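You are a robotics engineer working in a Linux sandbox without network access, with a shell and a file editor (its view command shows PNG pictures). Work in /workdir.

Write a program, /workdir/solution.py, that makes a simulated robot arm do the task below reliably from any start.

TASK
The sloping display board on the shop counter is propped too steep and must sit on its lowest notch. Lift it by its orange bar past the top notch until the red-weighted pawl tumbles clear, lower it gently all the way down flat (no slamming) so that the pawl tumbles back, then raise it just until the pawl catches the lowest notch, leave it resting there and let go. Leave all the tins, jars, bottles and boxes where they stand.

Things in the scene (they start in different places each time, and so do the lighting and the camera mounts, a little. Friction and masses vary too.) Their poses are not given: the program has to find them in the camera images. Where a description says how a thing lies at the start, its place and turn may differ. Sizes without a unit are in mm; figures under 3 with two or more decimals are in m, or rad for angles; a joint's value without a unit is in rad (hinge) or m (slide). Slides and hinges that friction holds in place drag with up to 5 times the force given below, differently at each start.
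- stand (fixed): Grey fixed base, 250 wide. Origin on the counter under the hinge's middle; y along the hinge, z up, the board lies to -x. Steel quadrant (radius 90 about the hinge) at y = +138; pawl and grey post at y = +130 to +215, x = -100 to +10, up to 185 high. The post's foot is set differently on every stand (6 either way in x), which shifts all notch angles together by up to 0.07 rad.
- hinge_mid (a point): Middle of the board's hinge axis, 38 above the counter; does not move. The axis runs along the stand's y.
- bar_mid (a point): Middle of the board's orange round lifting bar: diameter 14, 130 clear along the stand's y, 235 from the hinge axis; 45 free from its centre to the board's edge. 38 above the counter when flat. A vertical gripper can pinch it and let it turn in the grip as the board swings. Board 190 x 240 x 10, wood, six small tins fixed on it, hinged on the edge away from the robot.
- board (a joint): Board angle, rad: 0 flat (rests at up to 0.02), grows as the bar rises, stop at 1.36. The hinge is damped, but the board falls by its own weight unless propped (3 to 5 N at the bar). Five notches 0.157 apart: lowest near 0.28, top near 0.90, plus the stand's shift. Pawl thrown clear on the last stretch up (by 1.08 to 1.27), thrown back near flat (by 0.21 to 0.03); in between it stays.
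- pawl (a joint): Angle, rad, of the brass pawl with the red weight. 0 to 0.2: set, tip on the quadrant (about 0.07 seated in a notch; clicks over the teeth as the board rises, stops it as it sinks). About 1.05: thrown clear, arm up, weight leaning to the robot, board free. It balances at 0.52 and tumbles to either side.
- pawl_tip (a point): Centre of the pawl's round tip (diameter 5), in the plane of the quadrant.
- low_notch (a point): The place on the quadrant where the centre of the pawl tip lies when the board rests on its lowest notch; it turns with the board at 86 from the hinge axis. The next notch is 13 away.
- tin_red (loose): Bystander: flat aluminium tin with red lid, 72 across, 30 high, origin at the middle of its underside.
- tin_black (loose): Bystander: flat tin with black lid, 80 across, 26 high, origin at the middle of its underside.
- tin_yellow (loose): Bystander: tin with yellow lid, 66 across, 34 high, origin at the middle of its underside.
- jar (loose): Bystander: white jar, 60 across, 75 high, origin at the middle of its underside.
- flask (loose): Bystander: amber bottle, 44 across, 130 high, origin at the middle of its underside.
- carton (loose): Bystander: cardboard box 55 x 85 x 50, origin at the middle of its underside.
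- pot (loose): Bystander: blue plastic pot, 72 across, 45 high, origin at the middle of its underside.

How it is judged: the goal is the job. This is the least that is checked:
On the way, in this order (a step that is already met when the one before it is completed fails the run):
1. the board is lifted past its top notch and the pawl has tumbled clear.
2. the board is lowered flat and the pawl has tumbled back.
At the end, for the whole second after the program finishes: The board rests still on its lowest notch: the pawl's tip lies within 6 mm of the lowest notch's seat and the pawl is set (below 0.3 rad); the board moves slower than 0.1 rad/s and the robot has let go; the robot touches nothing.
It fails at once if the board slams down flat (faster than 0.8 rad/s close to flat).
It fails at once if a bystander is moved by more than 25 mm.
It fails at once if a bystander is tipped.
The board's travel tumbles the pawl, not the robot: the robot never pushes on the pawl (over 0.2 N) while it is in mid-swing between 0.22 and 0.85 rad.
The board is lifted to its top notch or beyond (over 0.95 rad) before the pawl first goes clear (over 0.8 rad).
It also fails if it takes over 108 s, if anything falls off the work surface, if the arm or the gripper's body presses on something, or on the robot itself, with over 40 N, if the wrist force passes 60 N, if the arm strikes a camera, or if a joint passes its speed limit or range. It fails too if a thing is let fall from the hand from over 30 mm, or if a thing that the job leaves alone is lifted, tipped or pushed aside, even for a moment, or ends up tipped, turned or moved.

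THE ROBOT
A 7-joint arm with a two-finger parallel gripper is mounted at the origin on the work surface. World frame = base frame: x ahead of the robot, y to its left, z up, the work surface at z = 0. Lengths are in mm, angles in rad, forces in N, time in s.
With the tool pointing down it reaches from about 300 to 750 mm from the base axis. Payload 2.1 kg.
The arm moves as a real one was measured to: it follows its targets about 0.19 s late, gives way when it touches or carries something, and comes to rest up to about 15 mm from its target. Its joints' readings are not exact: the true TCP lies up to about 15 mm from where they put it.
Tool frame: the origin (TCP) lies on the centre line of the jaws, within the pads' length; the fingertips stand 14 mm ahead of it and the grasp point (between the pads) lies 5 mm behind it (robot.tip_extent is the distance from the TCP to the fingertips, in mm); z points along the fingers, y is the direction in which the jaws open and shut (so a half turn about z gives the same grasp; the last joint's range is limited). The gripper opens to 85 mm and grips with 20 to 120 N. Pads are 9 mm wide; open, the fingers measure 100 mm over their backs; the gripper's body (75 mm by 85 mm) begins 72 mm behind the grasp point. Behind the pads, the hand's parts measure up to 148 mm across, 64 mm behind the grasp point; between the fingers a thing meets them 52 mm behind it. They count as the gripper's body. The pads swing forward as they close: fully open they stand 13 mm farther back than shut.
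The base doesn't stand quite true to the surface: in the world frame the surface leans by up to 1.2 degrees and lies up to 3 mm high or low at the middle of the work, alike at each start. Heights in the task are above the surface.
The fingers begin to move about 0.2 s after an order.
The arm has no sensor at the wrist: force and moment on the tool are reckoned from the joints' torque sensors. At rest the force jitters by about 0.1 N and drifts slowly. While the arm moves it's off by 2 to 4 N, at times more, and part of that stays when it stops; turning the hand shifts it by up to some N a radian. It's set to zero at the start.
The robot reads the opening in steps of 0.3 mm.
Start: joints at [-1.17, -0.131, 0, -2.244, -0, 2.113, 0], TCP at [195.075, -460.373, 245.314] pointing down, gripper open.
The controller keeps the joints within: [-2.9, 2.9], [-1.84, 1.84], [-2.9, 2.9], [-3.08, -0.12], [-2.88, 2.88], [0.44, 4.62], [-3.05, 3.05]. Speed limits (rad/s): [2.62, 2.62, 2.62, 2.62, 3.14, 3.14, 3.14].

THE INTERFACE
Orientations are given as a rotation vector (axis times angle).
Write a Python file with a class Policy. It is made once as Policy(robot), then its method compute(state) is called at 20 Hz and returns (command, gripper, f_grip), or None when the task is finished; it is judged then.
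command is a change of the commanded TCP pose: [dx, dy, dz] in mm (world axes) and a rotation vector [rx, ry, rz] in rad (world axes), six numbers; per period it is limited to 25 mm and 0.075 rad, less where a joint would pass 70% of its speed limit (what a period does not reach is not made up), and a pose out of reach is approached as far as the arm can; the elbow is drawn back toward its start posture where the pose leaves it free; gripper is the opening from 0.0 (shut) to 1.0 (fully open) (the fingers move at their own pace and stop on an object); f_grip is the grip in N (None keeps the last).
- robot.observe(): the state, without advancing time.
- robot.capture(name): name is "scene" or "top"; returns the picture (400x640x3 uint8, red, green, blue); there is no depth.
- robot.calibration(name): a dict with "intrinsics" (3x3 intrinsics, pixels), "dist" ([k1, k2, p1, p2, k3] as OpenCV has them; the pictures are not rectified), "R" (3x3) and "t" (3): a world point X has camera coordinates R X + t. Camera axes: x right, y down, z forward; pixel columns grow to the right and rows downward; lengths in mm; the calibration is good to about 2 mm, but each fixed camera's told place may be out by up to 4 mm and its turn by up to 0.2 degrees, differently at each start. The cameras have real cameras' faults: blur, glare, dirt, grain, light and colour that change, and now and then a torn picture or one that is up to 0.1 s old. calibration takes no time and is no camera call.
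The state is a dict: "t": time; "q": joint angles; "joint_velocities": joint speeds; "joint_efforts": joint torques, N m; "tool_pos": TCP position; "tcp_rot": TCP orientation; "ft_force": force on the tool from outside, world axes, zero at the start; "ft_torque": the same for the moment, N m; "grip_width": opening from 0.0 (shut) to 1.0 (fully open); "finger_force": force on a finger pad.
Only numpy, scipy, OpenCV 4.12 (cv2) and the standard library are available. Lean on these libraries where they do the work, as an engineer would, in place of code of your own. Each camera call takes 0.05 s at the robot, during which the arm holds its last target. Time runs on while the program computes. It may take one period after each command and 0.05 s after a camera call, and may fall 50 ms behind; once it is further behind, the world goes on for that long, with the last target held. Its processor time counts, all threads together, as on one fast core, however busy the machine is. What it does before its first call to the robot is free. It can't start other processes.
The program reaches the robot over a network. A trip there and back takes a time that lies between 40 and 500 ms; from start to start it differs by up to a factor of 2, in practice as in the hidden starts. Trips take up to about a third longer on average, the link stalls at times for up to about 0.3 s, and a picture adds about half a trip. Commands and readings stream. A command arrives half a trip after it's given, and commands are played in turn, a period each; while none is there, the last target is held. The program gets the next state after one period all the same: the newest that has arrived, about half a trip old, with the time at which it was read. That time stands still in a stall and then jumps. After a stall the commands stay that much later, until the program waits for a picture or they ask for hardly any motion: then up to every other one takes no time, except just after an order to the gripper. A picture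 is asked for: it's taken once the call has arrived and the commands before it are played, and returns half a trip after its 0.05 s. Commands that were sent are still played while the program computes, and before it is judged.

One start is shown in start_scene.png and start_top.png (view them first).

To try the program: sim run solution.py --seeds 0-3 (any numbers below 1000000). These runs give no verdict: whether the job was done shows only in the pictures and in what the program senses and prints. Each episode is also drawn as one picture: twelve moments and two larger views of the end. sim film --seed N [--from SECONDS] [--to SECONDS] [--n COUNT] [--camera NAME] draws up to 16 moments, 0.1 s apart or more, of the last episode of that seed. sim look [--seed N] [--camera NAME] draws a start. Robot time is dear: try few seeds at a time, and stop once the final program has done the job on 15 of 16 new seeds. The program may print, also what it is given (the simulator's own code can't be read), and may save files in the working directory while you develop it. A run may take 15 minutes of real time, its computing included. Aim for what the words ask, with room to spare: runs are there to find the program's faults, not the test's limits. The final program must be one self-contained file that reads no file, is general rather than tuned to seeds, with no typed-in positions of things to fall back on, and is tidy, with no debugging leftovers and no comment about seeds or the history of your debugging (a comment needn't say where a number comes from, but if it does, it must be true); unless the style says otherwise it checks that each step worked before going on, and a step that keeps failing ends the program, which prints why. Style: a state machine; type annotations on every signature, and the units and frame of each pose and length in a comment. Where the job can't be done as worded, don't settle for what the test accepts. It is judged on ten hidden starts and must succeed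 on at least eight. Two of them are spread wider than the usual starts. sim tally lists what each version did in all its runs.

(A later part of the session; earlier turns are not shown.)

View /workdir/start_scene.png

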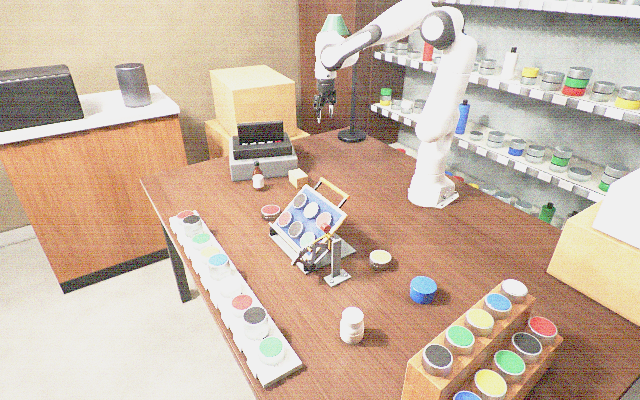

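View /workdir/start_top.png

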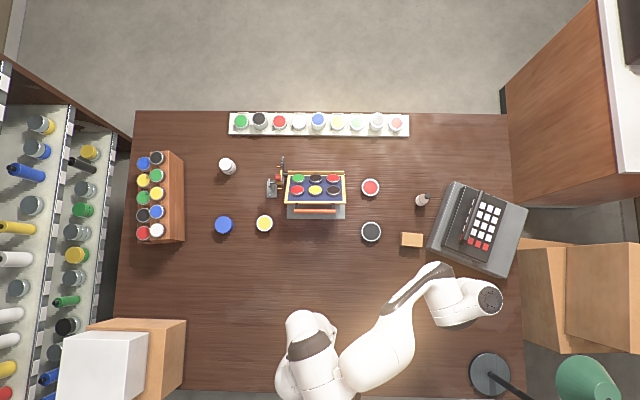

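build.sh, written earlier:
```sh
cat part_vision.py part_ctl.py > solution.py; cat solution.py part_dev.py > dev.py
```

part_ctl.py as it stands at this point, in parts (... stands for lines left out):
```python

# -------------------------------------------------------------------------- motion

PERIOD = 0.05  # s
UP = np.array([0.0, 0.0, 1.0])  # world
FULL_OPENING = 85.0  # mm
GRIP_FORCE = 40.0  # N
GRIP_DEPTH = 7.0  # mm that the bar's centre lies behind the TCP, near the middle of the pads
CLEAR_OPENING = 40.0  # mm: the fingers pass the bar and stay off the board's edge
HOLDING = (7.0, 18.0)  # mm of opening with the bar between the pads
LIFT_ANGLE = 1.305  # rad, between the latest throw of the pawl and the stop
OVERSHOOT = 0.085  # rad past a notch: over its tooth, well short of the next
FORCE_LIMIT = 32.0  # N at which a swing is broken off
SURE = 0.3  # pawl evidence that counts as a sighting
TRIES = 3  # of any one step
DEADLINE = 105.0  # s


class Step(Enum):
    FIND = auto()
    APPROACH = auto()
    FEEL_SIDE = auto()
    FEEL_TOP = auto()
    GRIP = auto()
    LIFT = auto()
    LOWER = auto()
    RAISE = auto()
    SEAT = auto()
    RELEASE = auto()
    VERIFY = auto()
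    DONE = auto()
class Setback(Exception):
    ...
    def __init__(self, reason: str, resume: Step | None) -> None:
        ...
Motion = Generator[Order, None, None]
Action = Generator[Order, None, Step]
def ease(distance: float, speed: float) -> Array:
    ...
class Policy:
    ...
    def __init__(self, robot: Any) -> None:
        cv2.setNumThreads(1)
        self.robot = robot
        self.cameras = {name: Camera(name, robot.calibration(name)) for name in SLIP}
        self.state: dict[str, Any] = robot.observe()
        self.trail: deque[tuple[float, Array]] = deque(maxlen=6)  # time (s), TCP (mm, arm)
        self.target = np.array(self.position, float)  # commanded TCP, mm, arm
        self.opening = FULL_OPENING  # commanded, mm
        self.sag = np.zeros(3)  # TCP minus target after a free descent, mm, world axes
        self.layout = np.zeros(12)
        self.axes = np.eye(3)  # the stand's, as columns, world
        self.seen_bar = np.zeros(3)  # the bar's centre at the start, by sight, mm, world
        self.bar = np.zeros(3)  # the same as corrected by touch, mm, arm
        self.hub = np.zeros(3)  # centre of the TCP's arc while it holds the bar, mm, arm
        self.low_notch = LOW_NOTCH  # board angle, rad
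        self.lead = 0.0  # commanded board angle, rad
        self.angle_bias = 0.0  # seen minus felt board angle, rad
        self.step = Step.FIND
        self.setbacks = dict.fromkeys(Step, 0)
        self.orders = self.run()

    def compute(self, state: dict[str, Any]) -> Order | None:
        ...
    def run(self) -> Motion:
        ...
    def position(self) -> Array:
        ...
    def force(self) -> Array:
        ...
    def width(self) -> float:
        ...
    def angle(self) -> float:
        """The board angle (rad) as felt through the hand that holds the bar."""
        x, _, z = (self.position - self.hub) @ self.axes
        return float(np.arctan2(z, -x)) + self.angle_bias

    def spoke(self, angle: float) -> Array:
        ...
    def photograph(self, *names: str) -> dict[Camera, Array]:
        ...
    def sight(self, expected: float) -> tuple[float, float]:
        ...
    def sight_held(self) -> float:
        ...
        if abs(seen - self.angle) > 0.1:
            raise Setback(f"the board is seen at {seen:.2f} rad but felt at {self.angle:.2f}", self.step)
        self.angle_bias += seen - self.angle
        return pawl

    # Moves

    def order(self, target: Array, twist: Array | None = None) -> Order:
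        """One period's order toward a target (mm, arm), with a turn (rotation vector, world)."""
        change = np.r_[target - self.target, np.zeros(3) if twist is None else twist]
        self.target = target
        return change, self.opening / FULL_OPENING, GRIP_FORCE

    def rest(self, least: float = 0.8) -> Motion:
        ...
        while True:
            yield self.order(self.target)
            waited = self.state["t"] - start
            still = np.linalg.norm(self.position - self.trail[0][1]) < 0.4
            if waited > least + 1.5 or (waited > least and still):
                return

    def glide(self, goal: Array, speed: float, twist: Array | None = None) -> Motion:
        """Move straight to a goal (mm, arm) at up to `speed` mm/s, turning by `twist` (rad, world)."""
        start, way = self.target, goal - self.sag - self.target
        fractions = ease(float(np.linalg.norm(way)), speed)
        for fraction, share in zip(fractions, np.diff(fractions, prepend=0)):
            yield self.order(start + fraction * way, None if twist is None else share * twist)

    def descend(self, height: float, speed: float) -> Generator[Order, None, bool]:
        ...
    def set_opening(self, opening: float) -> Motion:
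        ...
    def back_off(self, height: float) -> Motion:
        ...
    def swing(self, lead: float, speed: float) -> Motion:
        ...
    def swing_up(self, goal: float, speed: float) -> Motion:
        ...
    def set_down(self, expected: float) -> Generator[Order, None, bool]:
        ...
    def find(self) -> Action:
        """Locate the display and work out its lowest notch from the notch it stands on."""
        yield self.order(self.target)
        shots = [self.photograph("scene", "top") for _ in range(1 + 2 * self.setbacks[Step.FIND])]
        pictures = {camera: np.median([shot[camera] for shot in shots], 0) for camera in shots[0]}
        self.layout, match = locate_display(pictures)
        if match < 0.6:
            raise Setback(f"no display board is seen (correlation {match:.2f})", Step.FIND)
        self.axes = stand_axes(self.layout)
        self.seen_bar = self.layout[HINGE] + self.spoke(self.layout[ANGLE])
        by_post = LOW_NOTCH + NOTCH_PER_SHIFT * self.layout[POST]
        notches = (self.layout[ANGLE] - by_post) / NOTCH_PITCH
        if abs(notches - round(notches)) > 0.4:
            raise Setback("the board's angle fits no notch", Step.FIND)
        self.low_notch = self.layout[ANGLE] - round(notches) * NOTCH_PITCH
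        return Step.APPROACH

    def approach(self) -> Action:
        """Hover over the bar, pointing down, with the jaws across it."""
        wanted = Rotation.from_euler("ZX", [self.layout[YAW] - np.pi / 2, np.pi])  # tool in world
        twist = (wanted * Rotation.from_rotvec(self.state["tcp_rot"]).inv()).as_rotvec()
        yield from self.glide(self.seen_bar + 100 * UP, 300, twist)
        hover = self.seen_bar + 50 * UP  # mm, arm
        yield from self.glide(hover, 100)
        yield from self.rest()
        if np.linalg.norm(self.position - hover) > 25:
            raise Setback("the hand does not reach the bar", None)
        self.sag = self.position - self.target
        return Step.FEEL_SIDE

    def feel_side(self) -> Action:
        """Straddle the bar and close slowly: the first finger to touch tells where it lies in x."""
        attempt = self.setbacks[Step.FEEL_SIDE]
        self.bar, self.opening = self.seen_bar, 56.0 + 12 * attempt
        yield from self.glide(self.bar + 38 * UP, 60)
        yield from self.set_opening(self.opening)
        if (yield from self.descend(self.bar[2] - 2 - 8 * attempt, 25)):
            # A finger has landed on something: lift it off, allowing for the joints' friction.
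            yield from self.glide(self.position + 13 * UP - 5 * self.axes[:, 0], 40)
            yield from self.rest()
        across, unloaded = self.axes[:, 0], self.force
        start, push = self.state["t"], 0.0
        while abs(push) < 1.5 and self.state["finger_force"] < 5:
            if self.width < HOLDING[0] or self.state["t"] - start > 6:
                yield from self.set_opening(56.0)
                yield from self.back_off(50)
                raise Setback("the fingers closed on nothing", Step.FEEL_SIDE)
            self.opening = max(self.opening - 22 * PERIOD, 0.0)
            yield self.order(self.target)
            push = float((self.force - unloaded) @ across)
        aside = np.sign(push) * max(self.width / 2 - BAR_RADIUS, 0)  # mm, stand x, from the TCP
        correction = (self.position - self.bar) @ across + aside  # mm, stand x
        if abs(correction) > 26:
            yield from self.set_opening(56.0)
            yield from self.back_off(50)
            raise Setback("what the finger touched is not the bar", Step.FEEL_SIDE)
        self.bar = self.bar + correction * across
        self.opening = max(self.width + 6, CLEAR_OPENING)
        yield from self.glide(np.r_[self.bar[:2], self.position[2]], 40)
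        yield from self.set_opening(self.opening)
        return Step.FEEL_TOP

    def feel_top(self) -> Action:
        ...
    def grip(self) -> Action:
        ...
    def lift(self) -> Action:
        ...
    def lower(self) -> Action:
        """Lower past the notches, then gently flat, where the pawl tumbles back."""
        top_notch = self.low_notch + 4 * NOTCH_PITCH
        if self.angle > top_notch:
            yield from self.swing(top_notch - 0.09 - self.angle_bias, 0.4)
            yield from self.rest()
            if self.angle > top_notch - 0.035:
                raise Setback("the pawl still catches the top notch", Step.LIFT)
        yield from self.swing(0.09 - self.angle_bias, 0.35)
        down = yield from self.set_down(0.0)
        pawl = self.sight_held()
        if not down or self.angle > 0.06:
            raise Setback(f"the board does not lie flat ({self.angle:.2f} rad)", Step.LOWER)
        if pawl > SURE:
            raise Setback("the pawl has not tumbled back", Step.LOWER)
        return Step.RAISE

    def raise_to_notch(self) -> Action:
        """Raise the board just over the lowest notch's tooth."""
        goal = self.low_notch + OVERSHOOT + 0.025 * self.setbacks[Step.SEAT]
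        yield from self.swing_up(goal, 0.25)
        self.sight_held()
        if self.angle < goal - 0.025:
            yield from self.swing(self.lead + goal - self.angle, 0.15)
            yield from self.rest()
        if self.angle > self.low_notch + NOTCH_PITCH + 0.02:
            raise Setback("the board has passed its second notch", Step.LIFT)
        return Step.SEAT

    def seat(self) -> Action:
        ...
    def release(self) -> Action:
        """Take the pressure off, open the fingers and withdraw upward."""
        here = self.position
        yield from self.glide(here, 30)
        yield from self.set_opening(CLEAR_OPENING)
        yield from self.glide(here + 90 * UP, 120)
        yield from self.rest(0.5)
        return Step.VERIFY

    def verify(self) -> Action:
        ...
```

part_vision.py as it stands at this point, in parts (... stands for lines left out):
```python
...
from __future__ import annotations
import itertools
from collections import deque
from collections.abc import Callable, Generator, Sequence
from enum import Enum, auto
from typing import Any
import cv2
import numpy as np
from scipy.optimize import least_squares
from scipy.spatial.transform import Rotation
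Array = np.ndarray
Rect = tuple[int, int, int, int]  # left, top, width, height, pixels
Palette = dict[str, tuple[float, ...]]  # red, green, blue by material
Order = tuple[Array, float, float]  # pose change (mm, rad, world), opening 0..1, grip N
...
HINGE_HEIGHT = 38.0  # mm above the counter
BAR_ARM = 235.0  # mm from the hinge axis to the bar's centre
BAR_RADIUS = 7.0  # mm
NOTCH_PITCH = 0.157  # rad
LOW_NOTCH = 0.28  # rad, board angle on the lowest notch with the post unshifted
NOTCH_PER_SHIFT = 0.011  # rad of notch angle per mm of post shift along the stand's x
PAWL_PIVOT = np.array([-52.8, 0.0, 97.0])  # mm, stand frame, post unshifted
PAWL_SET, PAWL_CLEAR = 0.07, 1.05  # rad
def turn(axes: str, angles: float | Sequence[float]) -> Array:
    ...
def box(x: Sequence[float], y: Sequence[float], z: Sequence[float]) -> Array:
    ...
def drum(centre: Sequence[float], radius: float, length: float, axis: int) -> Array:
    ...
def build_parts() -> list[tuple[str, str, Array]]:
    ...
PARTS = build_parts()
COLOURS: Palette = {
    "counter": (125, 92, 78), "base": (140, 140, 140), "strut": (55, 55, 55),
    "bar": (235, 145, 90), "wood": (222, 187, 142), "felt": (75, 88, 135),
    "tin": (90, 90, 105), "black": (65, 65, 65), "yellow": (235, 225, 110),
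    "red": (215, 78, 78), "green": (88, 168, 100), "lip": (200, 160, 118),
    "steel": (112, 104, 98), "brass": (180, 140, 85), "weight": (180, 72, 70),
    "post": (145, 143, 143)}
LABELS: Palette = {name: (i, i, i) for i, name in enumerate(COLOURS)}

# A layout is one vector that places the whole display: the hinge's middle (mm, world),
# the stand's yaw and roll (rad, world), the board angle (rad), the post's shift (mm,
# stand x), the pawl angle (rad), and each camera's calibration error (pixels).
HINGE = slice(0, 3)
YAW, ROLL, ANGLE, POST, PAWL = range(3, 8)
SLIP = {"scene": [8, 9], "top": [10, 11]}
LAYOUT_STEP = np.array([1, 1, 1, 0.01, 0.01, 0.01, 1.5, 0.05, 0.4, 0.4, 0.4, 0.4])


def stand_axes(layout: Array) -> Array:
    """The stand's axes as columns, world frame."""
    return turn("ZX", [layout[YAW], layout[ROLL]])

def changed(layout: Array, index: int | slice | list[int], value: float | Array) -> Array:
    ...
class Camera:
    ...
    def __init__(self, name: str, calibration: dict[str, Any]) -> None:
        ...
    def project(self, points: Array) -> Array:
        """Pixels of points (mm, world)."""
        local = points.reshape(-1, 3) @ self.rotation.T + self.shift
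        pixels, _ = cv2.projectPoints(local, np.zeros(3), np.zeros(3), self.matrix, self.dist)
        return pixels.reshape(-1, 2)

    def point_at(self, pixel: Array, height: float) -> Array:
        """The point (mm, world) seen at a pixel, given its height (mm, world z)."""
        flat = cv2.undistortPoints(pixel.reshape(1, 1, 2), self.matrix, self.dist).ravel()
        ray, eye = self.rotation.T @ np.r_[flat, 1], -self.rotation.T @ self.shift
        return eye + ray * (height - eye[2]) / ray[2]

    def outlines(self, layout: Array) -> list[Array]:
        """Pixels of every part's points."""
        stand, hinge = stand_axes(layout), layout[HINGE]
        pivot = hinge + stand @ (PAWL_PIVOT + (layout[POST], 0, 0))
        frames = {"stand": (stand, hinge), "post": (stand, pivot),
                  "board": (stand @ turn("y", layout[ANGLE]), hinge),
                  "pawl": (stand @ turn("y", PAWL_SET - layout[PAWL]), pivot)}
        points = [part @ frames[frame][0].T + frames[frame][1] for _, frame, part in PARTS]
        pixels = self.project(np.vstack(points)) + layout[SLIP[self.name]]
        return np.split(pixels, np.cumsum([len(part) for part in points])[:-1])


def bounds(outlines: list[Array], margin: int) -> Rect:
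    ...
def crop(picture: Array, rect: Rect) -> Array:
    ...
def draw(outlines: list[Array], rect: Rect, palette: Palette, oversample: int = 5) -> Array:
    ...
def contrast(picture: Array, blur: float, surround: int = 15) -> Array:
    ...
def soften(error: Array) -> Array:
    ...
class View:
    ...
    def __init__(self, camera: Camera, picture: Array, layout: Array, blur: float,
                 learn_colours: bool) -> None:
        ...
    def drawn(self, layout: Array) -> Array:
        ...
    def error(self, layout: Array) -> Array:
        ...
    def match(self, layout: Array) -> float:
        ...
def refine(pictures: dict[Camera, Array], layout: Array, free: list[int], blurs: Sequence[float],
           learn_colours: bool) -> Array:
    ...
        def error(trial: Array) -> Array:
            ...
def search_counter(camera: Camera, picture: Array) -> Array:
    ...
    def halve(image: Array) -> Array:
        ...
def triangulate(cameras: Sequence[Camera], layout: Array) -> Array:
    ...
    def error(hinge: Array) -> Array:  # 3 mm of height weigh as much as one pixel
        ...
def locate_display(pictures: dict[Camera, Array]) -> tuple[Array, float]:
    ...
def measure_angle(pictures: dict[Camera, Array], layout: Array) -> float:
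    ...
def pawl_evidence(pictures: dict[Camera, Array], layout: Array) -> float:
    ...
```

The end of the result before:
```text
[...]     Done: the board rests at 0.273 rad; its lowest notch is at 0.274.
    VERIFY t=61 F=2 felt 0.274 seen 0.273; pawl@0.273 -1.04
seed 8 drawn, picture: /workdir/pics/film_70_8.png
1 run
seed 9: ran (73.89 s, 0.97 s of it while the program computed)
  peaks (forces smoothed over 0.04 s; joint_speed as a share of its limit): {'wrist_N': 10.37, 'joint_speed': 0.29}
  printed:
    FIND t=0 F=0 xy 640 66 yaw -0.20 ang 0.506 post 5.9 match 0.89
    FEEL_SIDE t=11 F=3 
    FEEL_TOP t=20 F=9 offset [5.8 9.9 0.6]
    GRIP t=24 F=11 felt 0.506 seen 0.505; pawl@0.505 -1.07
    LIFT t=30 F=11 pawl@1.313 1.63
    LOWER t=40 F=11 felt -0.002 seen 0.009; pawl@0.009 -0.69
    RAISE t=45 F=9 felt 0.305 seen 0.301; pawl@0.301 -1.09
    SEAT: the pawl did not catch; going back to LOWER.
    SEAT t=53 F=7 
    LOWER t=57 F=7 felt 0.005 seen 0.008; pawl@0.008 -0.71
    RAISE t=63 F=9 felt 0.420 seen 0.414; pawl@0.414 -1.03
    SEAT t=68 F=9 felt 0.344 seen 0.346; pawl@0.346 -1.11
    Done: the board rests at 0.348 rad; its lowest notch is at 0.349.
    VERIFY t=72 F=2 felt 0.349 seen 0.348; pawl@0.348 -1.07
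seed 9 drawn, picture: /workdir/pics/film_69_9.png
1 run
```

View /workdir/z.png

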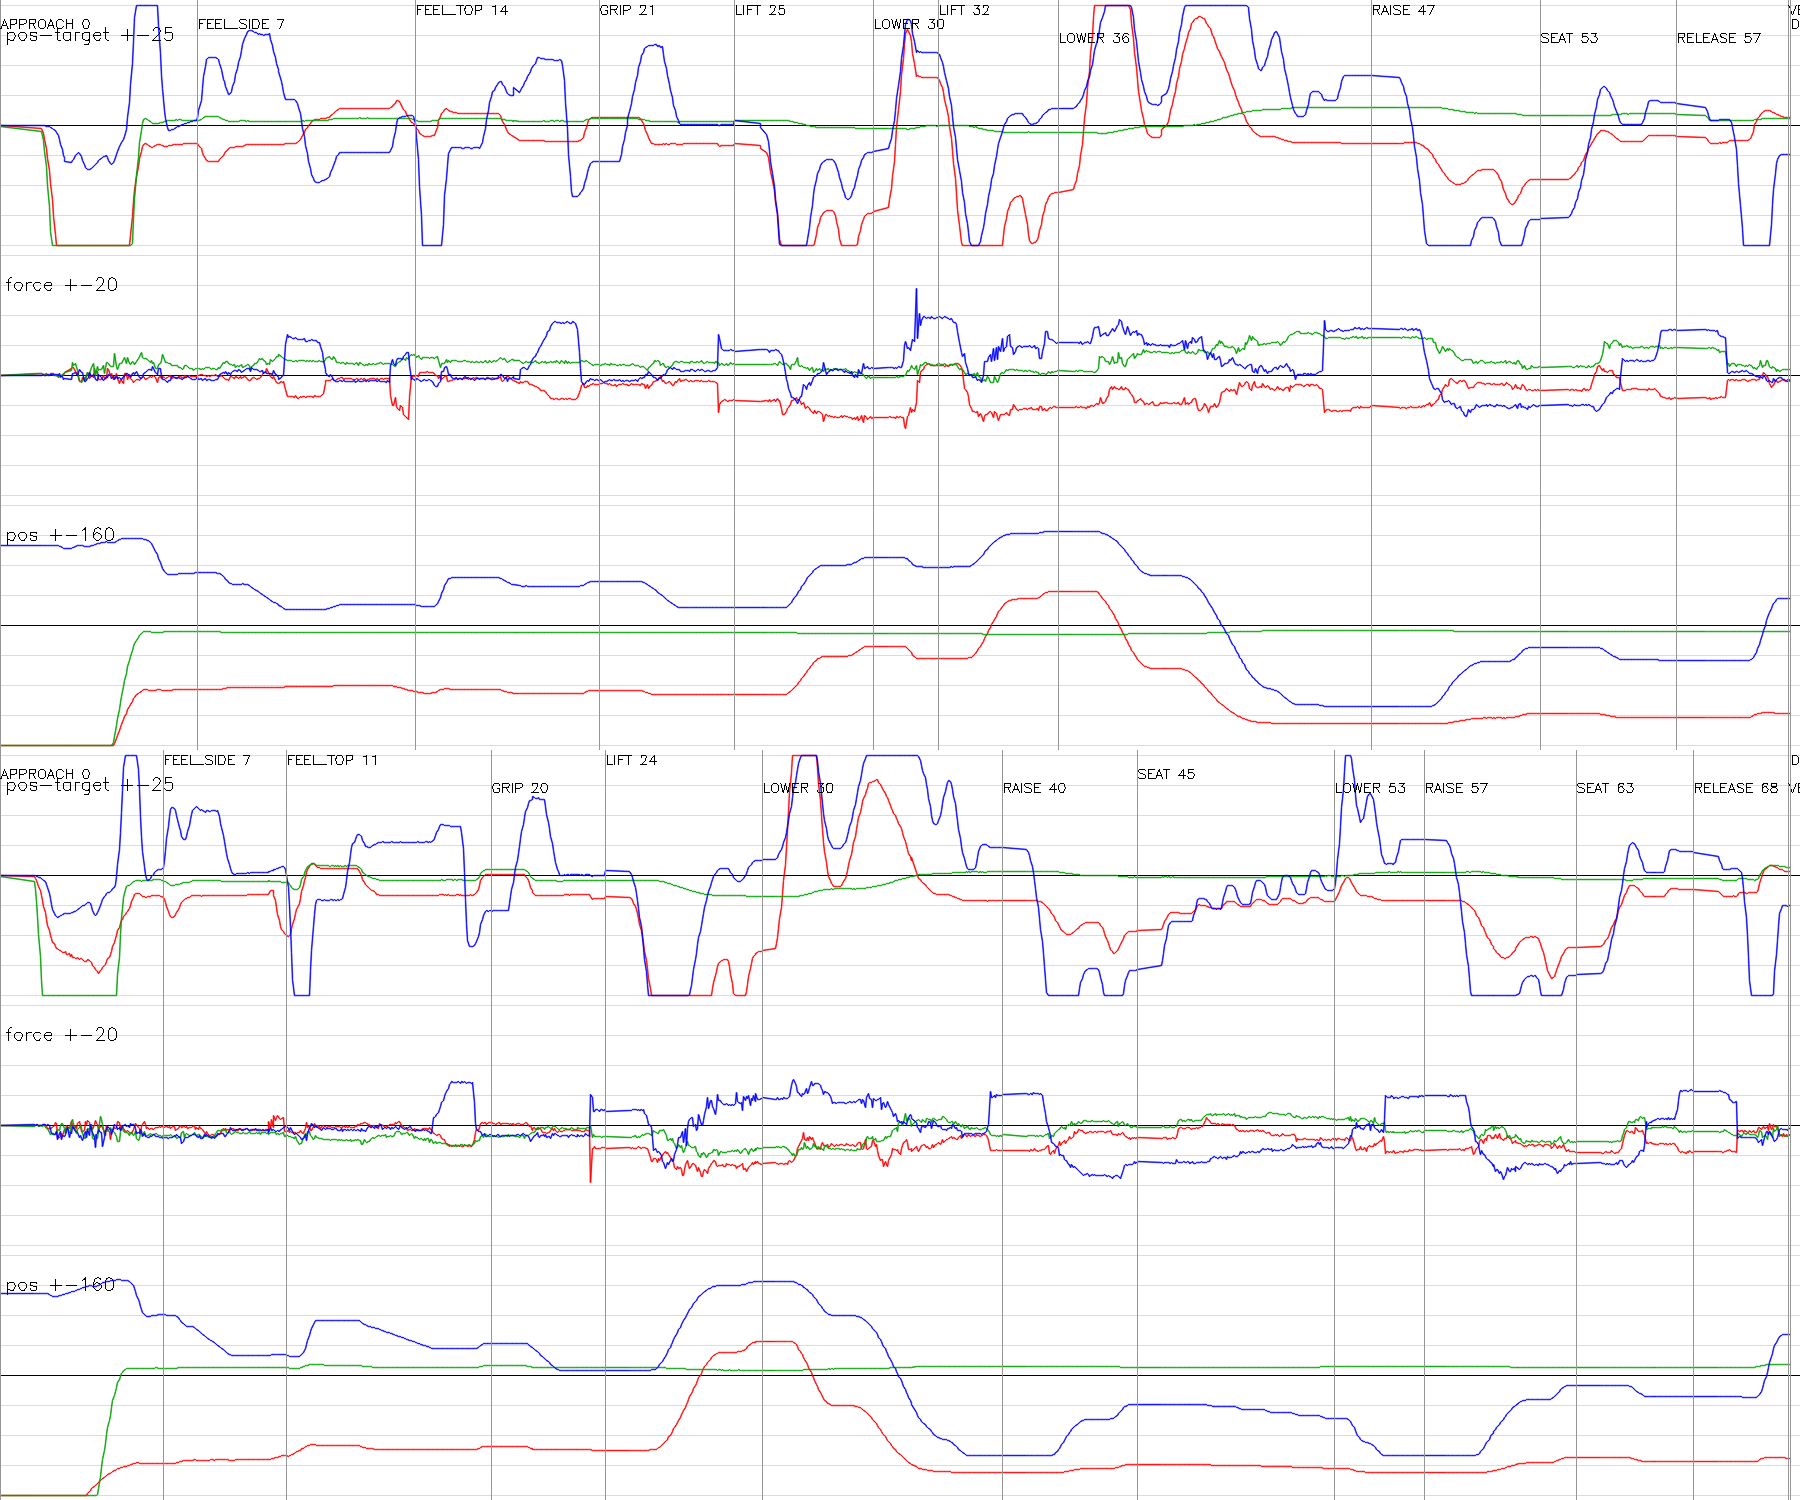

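```bash
cd /workdir; python3 - <<'E'
def sub(f,a,b):
    s=open(f).read();assert s.count(a)==1,a;open(f,'w').write(s.replace(a,b))
c='part_ctl.py'
sub(c,'''        wanted = Rotation.from_euler("ZX", [self.layout[YAW] - np.pi / 2, np.pi])  # tool in world
''','''        heading = self.layout[YAW] - np.pi / 2  # of the tool's x, rad, world
        flat_bar = self.layout[HINGE] + self.spoke(0.0)  # mm, world
        if np.arctan2(flat_bar[1], flat_bar[0]) - heading > WRIST_LIMIT:
            heading += np.pi
        wanted = Rotation.from_euler("ZX", [heading, np.pi])  # tool in world
''')
sub(c,'''FORCE_LIMIT =''','''WRIST_LIMIT = 2.5  # rad of the last joint, past which the hand is turned half round instead
TURN_RATE = 0.9  # rad/s of the hand
FORCE_LIMIT =''')
sub(c,'''        start, way = self.target, goal - self.sag - self.target
        fractions = ease(float(np.linalg.norm(way)), speed)
''','''        start, way = self.target, goal - self.sag - self.target  # mm, arm
        fractions = max(ease(float(np.linalg.norm(way)), speed),
                        ease(float(np.linalg.norm(twist)), TURN_RATE), key=len)
''')
sub(c,"None if twist is None else share * twist","share * twist")
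sub(c,"speed: float, twist: Array | None = None","speed: float, twist: Array = NO_TURN")
sub(c,"target: Array, twist: Array | None = None","target: Array, twist: Array = NO_TURN")
sub(c,"np.zeros(3) if twist is None else twist]","twist]")
sub(c,"FULL_OPENING = 85","NO_TURN = np.zeros(3)  # rotation vector\nFULL_OPENING = 85")
sub(c,"        self.layout = np.zeros(12)\n","        self.layout = np.zeros(12)  # the display as found at the start\n")
sub(c,"        here = self.position\n","        here = self.position  # mm, arm\n")
sub(c,"        across, unloaded = self.axes[:, 0], self.force\n","        across, unloaded = self.axes[:, 0], self.force  # the stand's x and N, both world\n")
sub(c,"top_notch = self.low_notch + 4 * NOTCH_PITCH\n","top_notch = self.low_notch + 4 * NOTCH_PITCH  # board angle, rad\n")
sub(c,"self.setbacks[Step.SEAT]\n","self.setbacks[Step.SEAT]  # board angle, rad\n")
sub(c,"NOTCH_PER_SHIFT * self.layout[POST]\n","NOTCH_PER_SHIFT * self.layout[POST]  # board angle, rad\n")
sub(c,"x, _, z = (self.position - self.hub) @ self.axes\n","x, _, z = (self.position - self.hub) @ self.axes  # mm, stand\n")
v='part_vision.py'
sub(v,"stand, hinge = stand_axes(layout), layout[HINGE]\n","stand, hinge = stand_axes(layout), layout[HINGE]  # axes and mm, world\n")
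sub(v,"(layout[POST], 0, 0))\n","(layout[POST], 0, 0))  # mm, world\n")
sub(v,"@ self.rotation.T + self.shift\n","@ self.rotation.T + self.shift  # mm, camera\n")
sub(v,"-self.rotation.T @ self.shift\n","-self.rotation.T @ self.shift  # mm, world\n")
sub(v,"LAYOUT_STEP = np","# A small change of each entry, in its own unit, for finite differences.\nLAYOUT_STEP = np")
E
sh build.sh; sed 's/^WRIST_LIMIT = 2.5/WRIST_LIMIT = 1.5/' dev.py > f3.py; sim run f3.py --seeds 2
python3 - <<'E'
import pickle,glob,numpy as np
for f in sorted(glob.glob('/workdir/logs/*.pkl'))[2:]:
    log,_,L,_=pickle.load(open(f,'rb'))
    d={e[1]['t']:e[1] for e in log};t=np.array(sorted(d));z=np.array([d[k]['tool_pos'][2] for k in t]);v=np.gradient(z,t)/235;m=z<z.min()+25
    print('down speed within 0.1 rad of lowest %.2f rad/s, within .03: %.2f; q7 %.2f..%.2f'%(-v[m].min(),-v[z<z.min()+7].min(),min(d[k]['q'][6] for k in t),max(d[k]['q'][6] for k in t)))
E
```

```text
seed 2: ran (57.92 s, 0.9 s of it while the program computed)
  peaks (forces smoothed over 0.04 s; joint_speed as a share of its limit): {'wrist_N': 9.42, 'joint_speed': 0.16}
  printed:
    FIND t=0 F=0 xy 584 -203 yaw -0.77 ang 0.453 post 0.9 match 0.89
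    FEEL_SIDE t=12 F=5 
    FEEL_TOP t=19 F=9 offset [7.1 0.  3. ]
    GRIP t=24 F=6 felt 0.453 seen 0.452; pawl@0.452 -1.61
    LIFT t=30 F=11 pawl@1.313 1.79
    LOWER t=41 F=10 felt -0.008 seen 0.004; pawl@0.004 -1.39
    RAISE t=47 F=10 felt 0.376 seen 0.370; pawl@0.370 -1.48
    SEAT t=52 F=8 felt 0.294 seen 0.295; pawl@0.295 -1.55
    Done: the board rests at 0.296 rad; its lowest notch is at 0.296.
    VERIFY t=56 F=2 felt 0.296 seen 0.296; pawl@0.296 -1.59
seed 2 drawn, picture: /workdir/pics/film_71_2.png
1 run
down speed within 0.1 rad of lowest 0.15 rad/s, within .03: 0.13; q7 -0.00..1.17
down speed within 0.1 rad of lowest 0.15 rad/s, within .03: 0.13; q7 -0.00..1.45
down speed within 0.1 rad of lowest 0.15 rad/s, within .03: 0.14; q7 -0.00..1.91
down speed within 0.1 rad of lowest 0.15 rad/s, within .03: 0.14; q7 -0.00..2.14
down speed within 0.1 rad of lowest 0.13 rad/s, within .03: 0.11; q7 -0.00..1.62
down speed within 0.1 rad of lowest 0.15 rad/s, within .03: 0.15; q7 -0.00..1.55
down speed within 0.1 rad of lowest 0.15 rad/s, within .03: 0.13; q7 -0.00..1.64
down speed within 0.1 rad of lowest 0.22 rad/s, within .03: 0.14; q7 -0.00..2.05
down speed within 0.1 rad of lowest 0.15 rad/s, within .03: 0.11; q7 -1.10..0.00
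```

```bash
cd /workdir; sim run solution.py --seeds 2000-2007; sim run solution.py --seeds 2008-2015
```

```text
seed 2000: ran (60.11 s, 0.94 s of it while the program computed)
  peaks (forces smoothed over 0.04 s; joint_speed as a share of its limit): {'wrist_N': 11.21, 'joint_speed': 0.24}
  printed:
    Done: the board rests at 0.308 rad; its lowest notch is at 0.308.
seed 2001: ran (62.84 s, 0.93 s of it while the program computed)
  peaks (forces smoothed over 0.04 s; joint_speed as a share of its limit): {'wrist_N': 8.83, 'joint_speed': 0.24}
  printed:
    Done: the board rests at 0.245 rad; its lowest notch is at 0.244.
seed 2002: ran (62.88 s, 0.92 s of it while the program computed)
  peaks (forces smoothed over 0.04 s; joint_speed as a share of its limit): {'wrist_N': 11.68, 'joint_speed': 0.34}
  printed:
    Done: the board rests at 0.316 rad; its lowest notch is at 0.318.
seed 2003: ran (58.81 s, 0.87 s of it while the program computed)
  peaks (forces smoothed over 0.04 s; joint_speed as a share of its limit): {'wrist_N': 9.13, 'joint_speed': 0.25}
  printed:
    Done: the board rests at 0.285 rad; its lowest notch is at 0.285.
seed 2004: ran (56.81 s, 0.86 s of it while the program computed)
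  peaks (forces smoothed over 0.04 s; joint_speed as a share of its limit): {'wrist_N': 10.82, 'joint_speed': 0.31}
  printed:
    Done: the board rests at 0.291 rad; its lowest notch is at 0.292.
seed 2005: ran (56.73 s, 0.94 s of it while the program computed)
  peaks (forces smoothed over 0.04 s; joint_speed as a share of its limit): {'wrist_N': 9.39, 'joint_speed': 0.21}
  printed:
    Done: the board rests at 0.224 rad; its lowest notch is at 0.222.
seed 2006: ran (63.85 s, 0.94 s of it while the program computed)
  peaks (forces smoothed over 0.04 s; joint_speed as a share of its limit): {'wrist_N': 11.51, 'joint_speed': 0.21}
  printed:
    Done: the board rests at 0.256 rad; its lowest notch is at 0.255.
seed 2007: ran (59.41 s, 0.8 s of it while the program computed)
  peaks (forces smoothed over 0.04 s; joint_speed as a share of its limit): {'wrist_N': 10.19, 'joint_speed': 0.24}
  printed:
    Done: the board rests at 0.243 rad; its lowest notch is at 0.243.
seed 2000 drawn, picture: /workdir/pics/film_79_2000.png
seed 2001 drawn, picture: /workdir/pics/film_79_2001.png
seed 2002 drawn, picture: /workdir/pics/film_79_2002.png
seed 2003 drawn, picture: /workdir/pics/film_79_2003.png
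seed 2004 drawn, picture: /workdir/pics/film_79_2004.png
seed 2005 drawn, picture: /workdir/pics/film_79_2005.png
seed 2006 drawn, picture: /workdir/pics/film_79_2006.png
seed 2007 drawn, picture: /workdir/pics/film_79_2007.png
8 run
seed 2008: ran (63.48 s, 0.93 s of it while the program computed)
  peaks (forces smoothed over 0.04 s; joint_speed as a share of its limit): {'wrist_N': 9.95, 'joint_speed': 0.29}
  printed:
    Done: the board rests at 0.253 rad; its lowest notch is at 0.252.
seed 2009: ran (61.19 s, 1.02 s of it while the program computed)
  peaks (forces smoothed over 0.04 s; joint_speed as a share of its limit): {'wrist_N': 8.5, 'joint_speed': 0.2}
  printed:
    Done: the board rests at 0.225 rad; its lowest notch is at 0.223.
seed 2010: ran (60.48 s, 0.92 s of it while the program computed)
  peaks (forces smoothed over 0.04 s; joint_speed as a share of its limit): {'wrist_N': 9.14, 'joint_speed': 0.28}
  printed:
    Done: the board rests at 0.299 rad; its lowest notch is at 0.301.
seed 2011: ran (57.37 s, 0.94 s of it while the program computed)
  peaks (forces smoothed over 0.04 s; joint_speed as a share of its limit): {'wrist_N': 10.8, 'joint_speed': 0.26}
  printed:
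    Done: the board rests at 0.245 rad; its lowest notch is at 0.245.
seed 2012: ran (58.81 s, 0.92 s of it while the program computed)
  peaks (forces smoothed over 0.04 s; joint_speed as a share of its limit): {'wrist_N': 11.1, 'joint_speed': 0.29}
  printed:
    Done: the board rests at 0.334 rad; its lowest notch is at 0.338.
seed 2013: ran (60.02 s, 0.96 s of it while the program computed)
  peaks (forces smoothed over 0.04 s; joint_speed as a share of its limit): {'wrist_N': 8.28, 'joint_speed': 0.17}
  printed:
    Done: the board rests at 0.343 rad; its lowest notch is at 0.324.
seed 2014: ran (61.97 s, 0.91 s of it while the program computed)
  peaks (forces smoothed over 0.04 s; joint_speed as a share of its limit): {'wrist_N': 11.18, 'joint_speed': 0.28}
  printed:
    Done: the board rests at 0.332 rad; its lowest notch is at 0.335.
seed 2015: ran (59.76 s, 0.97 s of it while the program computed)
  peaks (forces smoothed over 0.04 s; joint_speed as a share of its limit): {'wrist_N': 9.99, 'joint_speed': 0.22}
  printed:
    Done: the board rests at 0.239 rad; its lowest notch is at 0.243.
seed 2008 drawn, picture: /workdir/pics/film_87_2008.png
seed 2009 drawn, picture: /workdir/pics/film_87_2009.png
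seed 2010 drawn, picture: /workdir/pics/film_87_2010.png
seed 2011 drawn, picture: /workdir/pics/film_87_2011.png
seed 2012 drawn, picture: /workdir/pics/film_87_2012.png
seed 2013 drawn, picture: /workdir/pics/film_87_2013.png
seed 2014 drawn, picture: /workdir/pics/film_87_2014.png
seed 2015 drawn, picture: /workdir/pics/film_87_2015.png
8 run
```

```bash
cd /workdir; python3 - <<'E'
import cv2,glob
fs=sorted(glob.glob('pics/film_*_20[01]?.png'),key=lambda f:f[-8:])
ims=[cv2.putText(cv2.resize(cv2.imread(f)[800:1060,720:1060],(476,364),interpolation=cv2.INTER_CUBIC),f[-8:-4],(5,20),0,.7,(0,255,255),2) for f in fs]
cv2.imwrite('z.png',cv2.vconcat([cv2.hconcat(ims[i:i+4]) for i in range(0,16,4)]))
E
sim tally; python3 - <<'E'
import ast
t=ast.parse(open('/workdir/solution.py').read())
print([f.name for f in ast.walk(t) if isinstance(f,ast.FunctionDef) and (f.returns is None or any(a.annotation is None and a.arg!='self' for a in f.args.args))])
E
grep -n -i -E "seed|pickle|open\(|debug" solution.py; wc -l solution.py
```

View /workdir/z.png

View /workdir/pics/film_87_2013.png

```text
version 1, probe.py: 12 runs, on seeds 0-11; peak wrist force 0 N, highest fall 0 mm, largest shift of a thing to be left alone 0 mm
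version 2, exp.py: 2 runs, on seeds 1-2; peak wrist force 23 N, highest fall 0 mm, largest shift of a thing to be left alone 0 mm
version 3, probe.py: 48 runs, on seeds 100-147; peak wrist force 0 N, highest fall 0 mm, largest shift of a thing to be left alone 0 mm
version 4, dev.py: 4 runs, on seeds 3-6; peak wrist force 11 N, highest fall 0 mm, largest shift of a thing to be left alone 0 mm
version 5, f2.py: 1 runs, on seeds 8; peak wrist force 30 N, highest fall 0 mm, largest shift of a thing to be left alone 0 mm
version 6, f1.py: 1 runs, on seeds 7; peak wrist force 10 N, highest fall 0 mm, largest shift of a thing to be left alone 0 mm
version 7, f2.py: 1 runs, on seeds 8; peak wrist force 11 N, highest fall 0 mm, largest shift of a thing to be left alone 0 mm
version 8, f1.py: 1 runs, on seeds 9; peak wrist force 10 N, highest fall 0 mm, largest shift of a thing to be left alone 0 mm
version 9, f3.py: 1 runs, on seeds 2; peak wrist force 9 N, highest fall 0 mm, largest shift of a thing to be left alone 0 mm
version 10, solution.py as it stands: 16 runs, on seeds 2000-2015; peak wrist force 12 N, highest fall 0 mm, largest shift of a thing to be left alone 0 mm
[]
724 solution.py
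```

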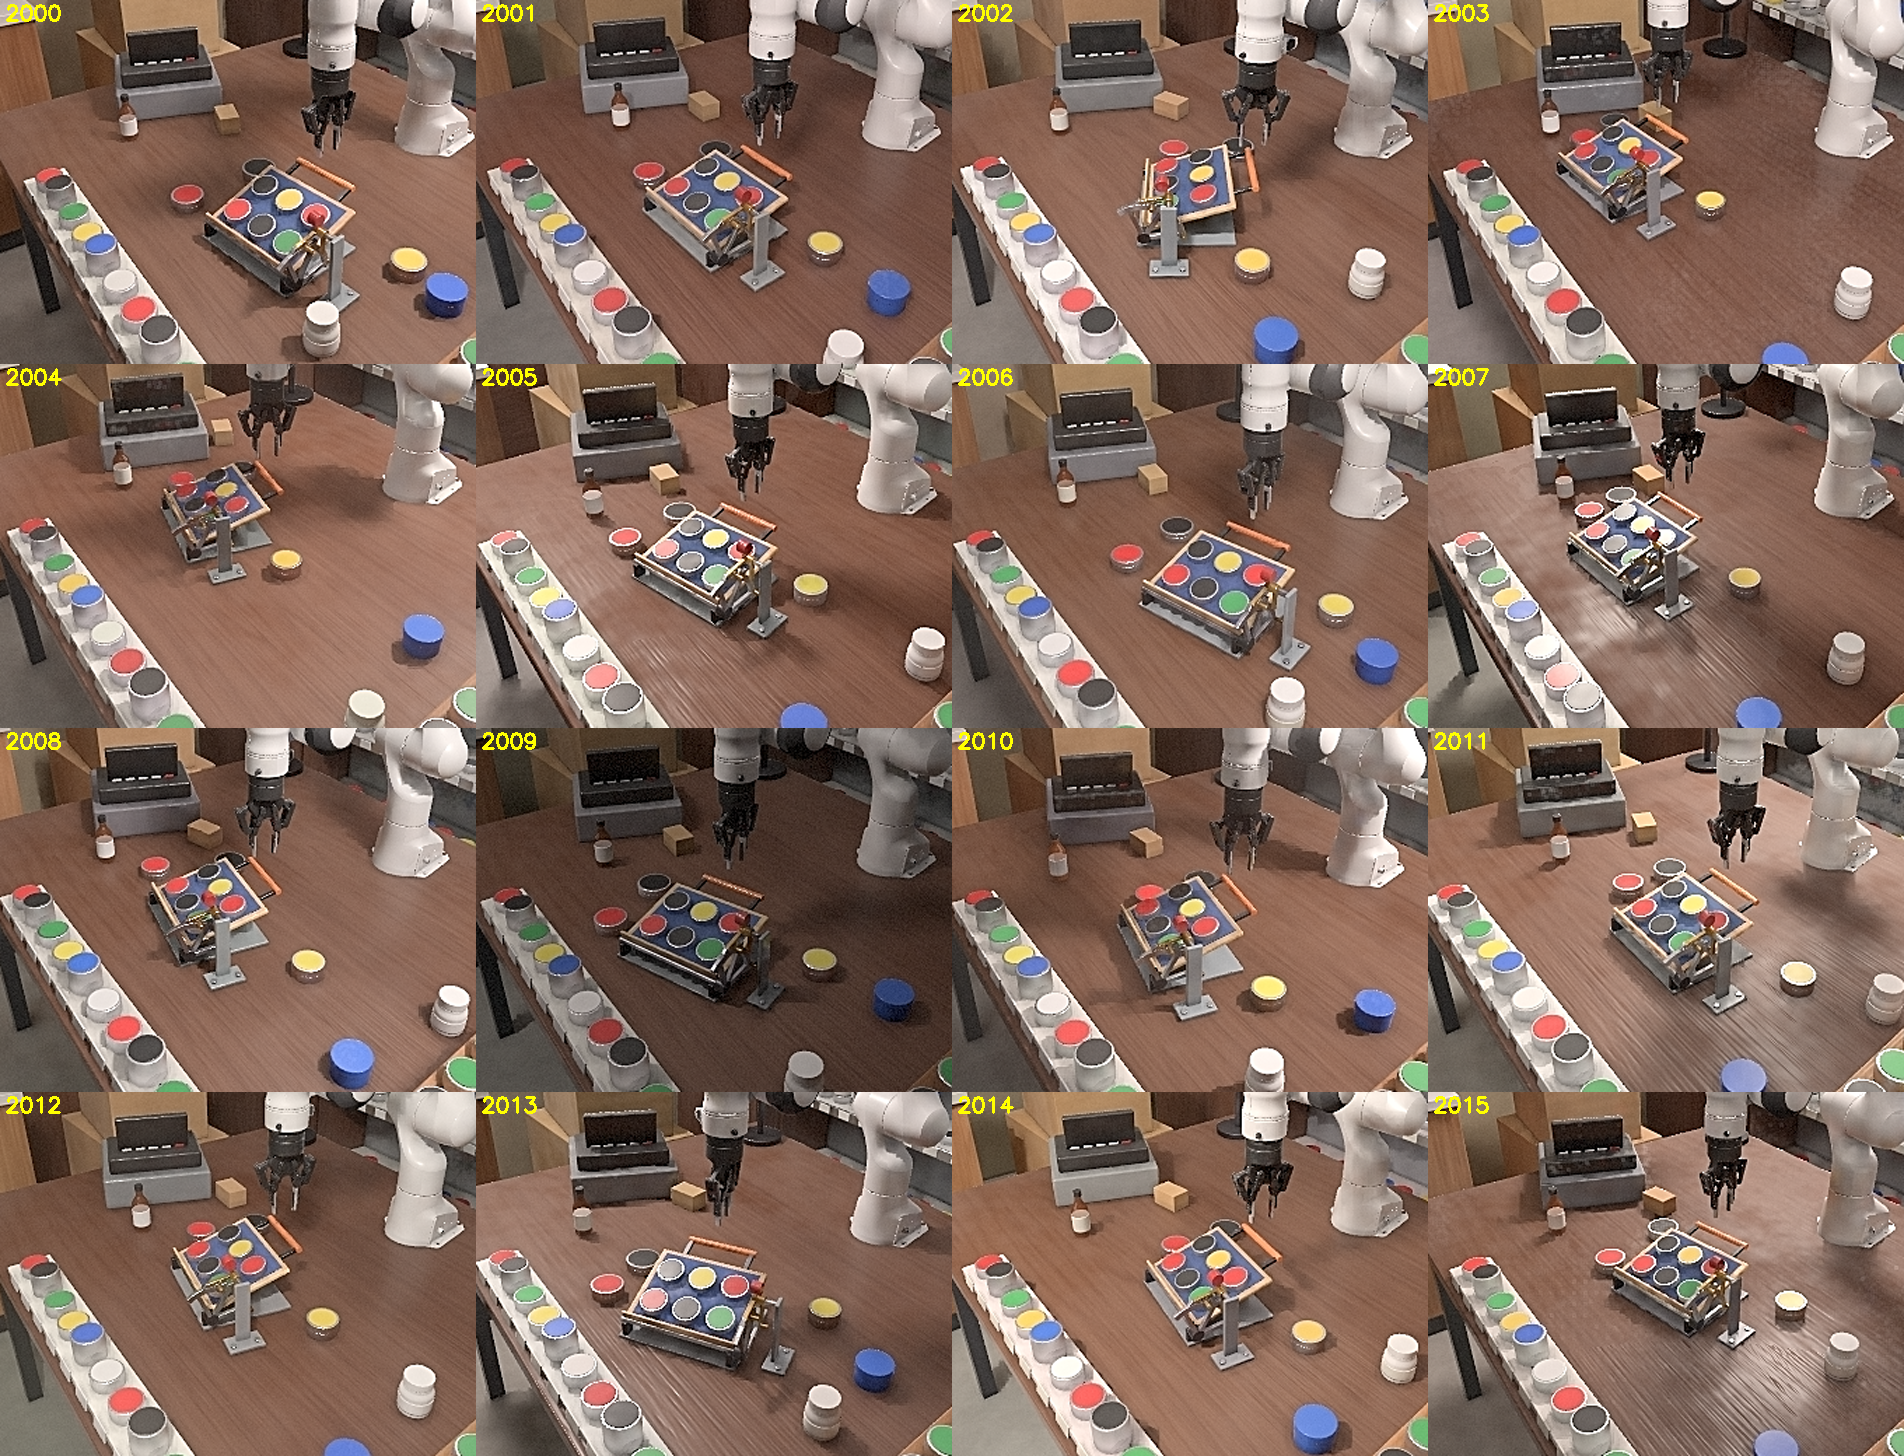

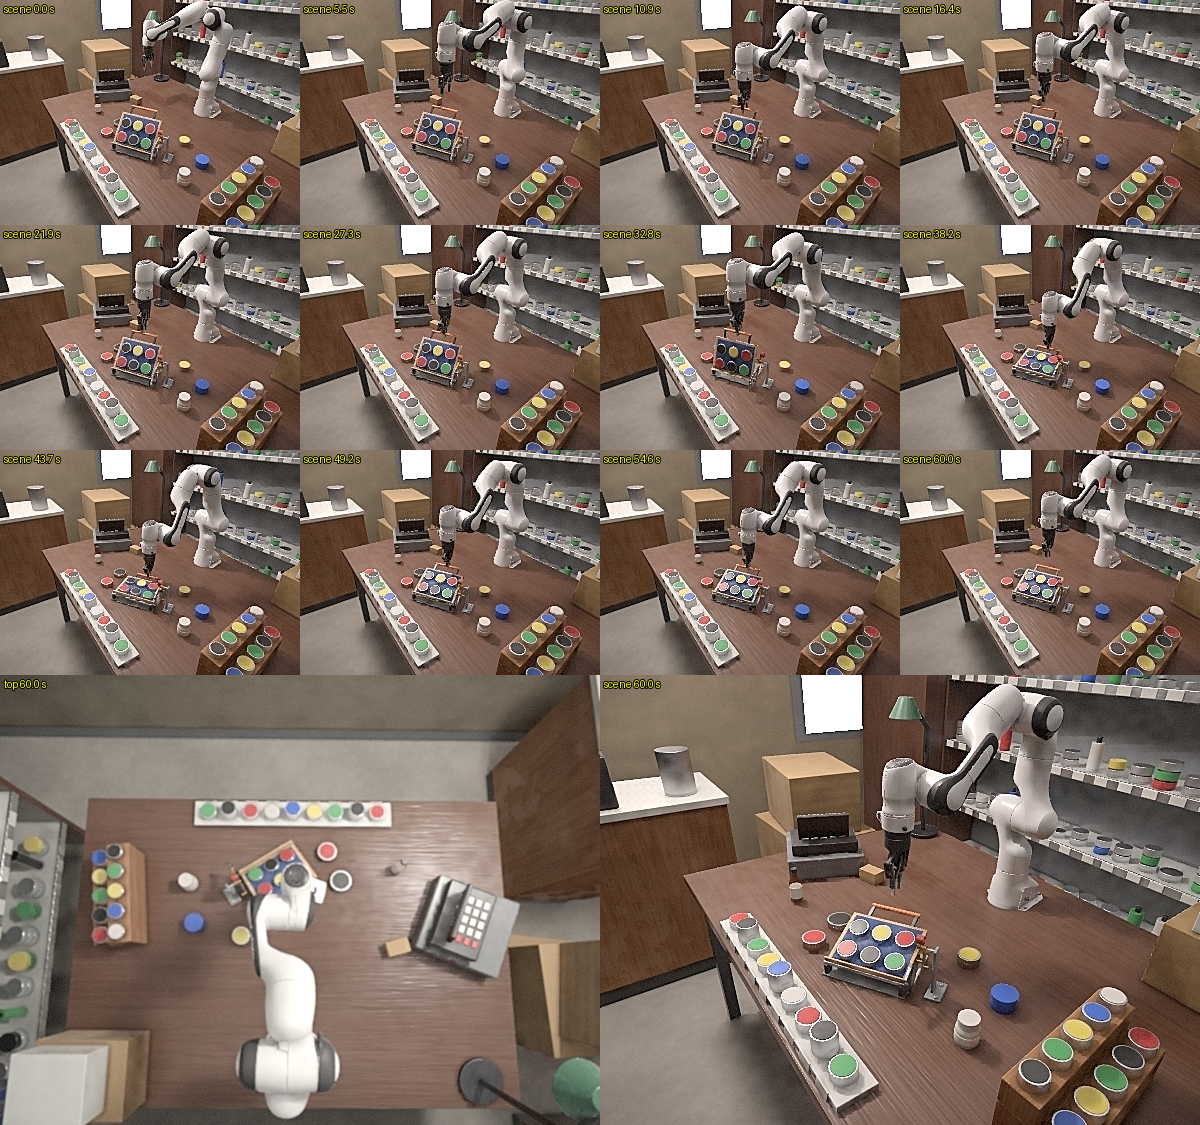

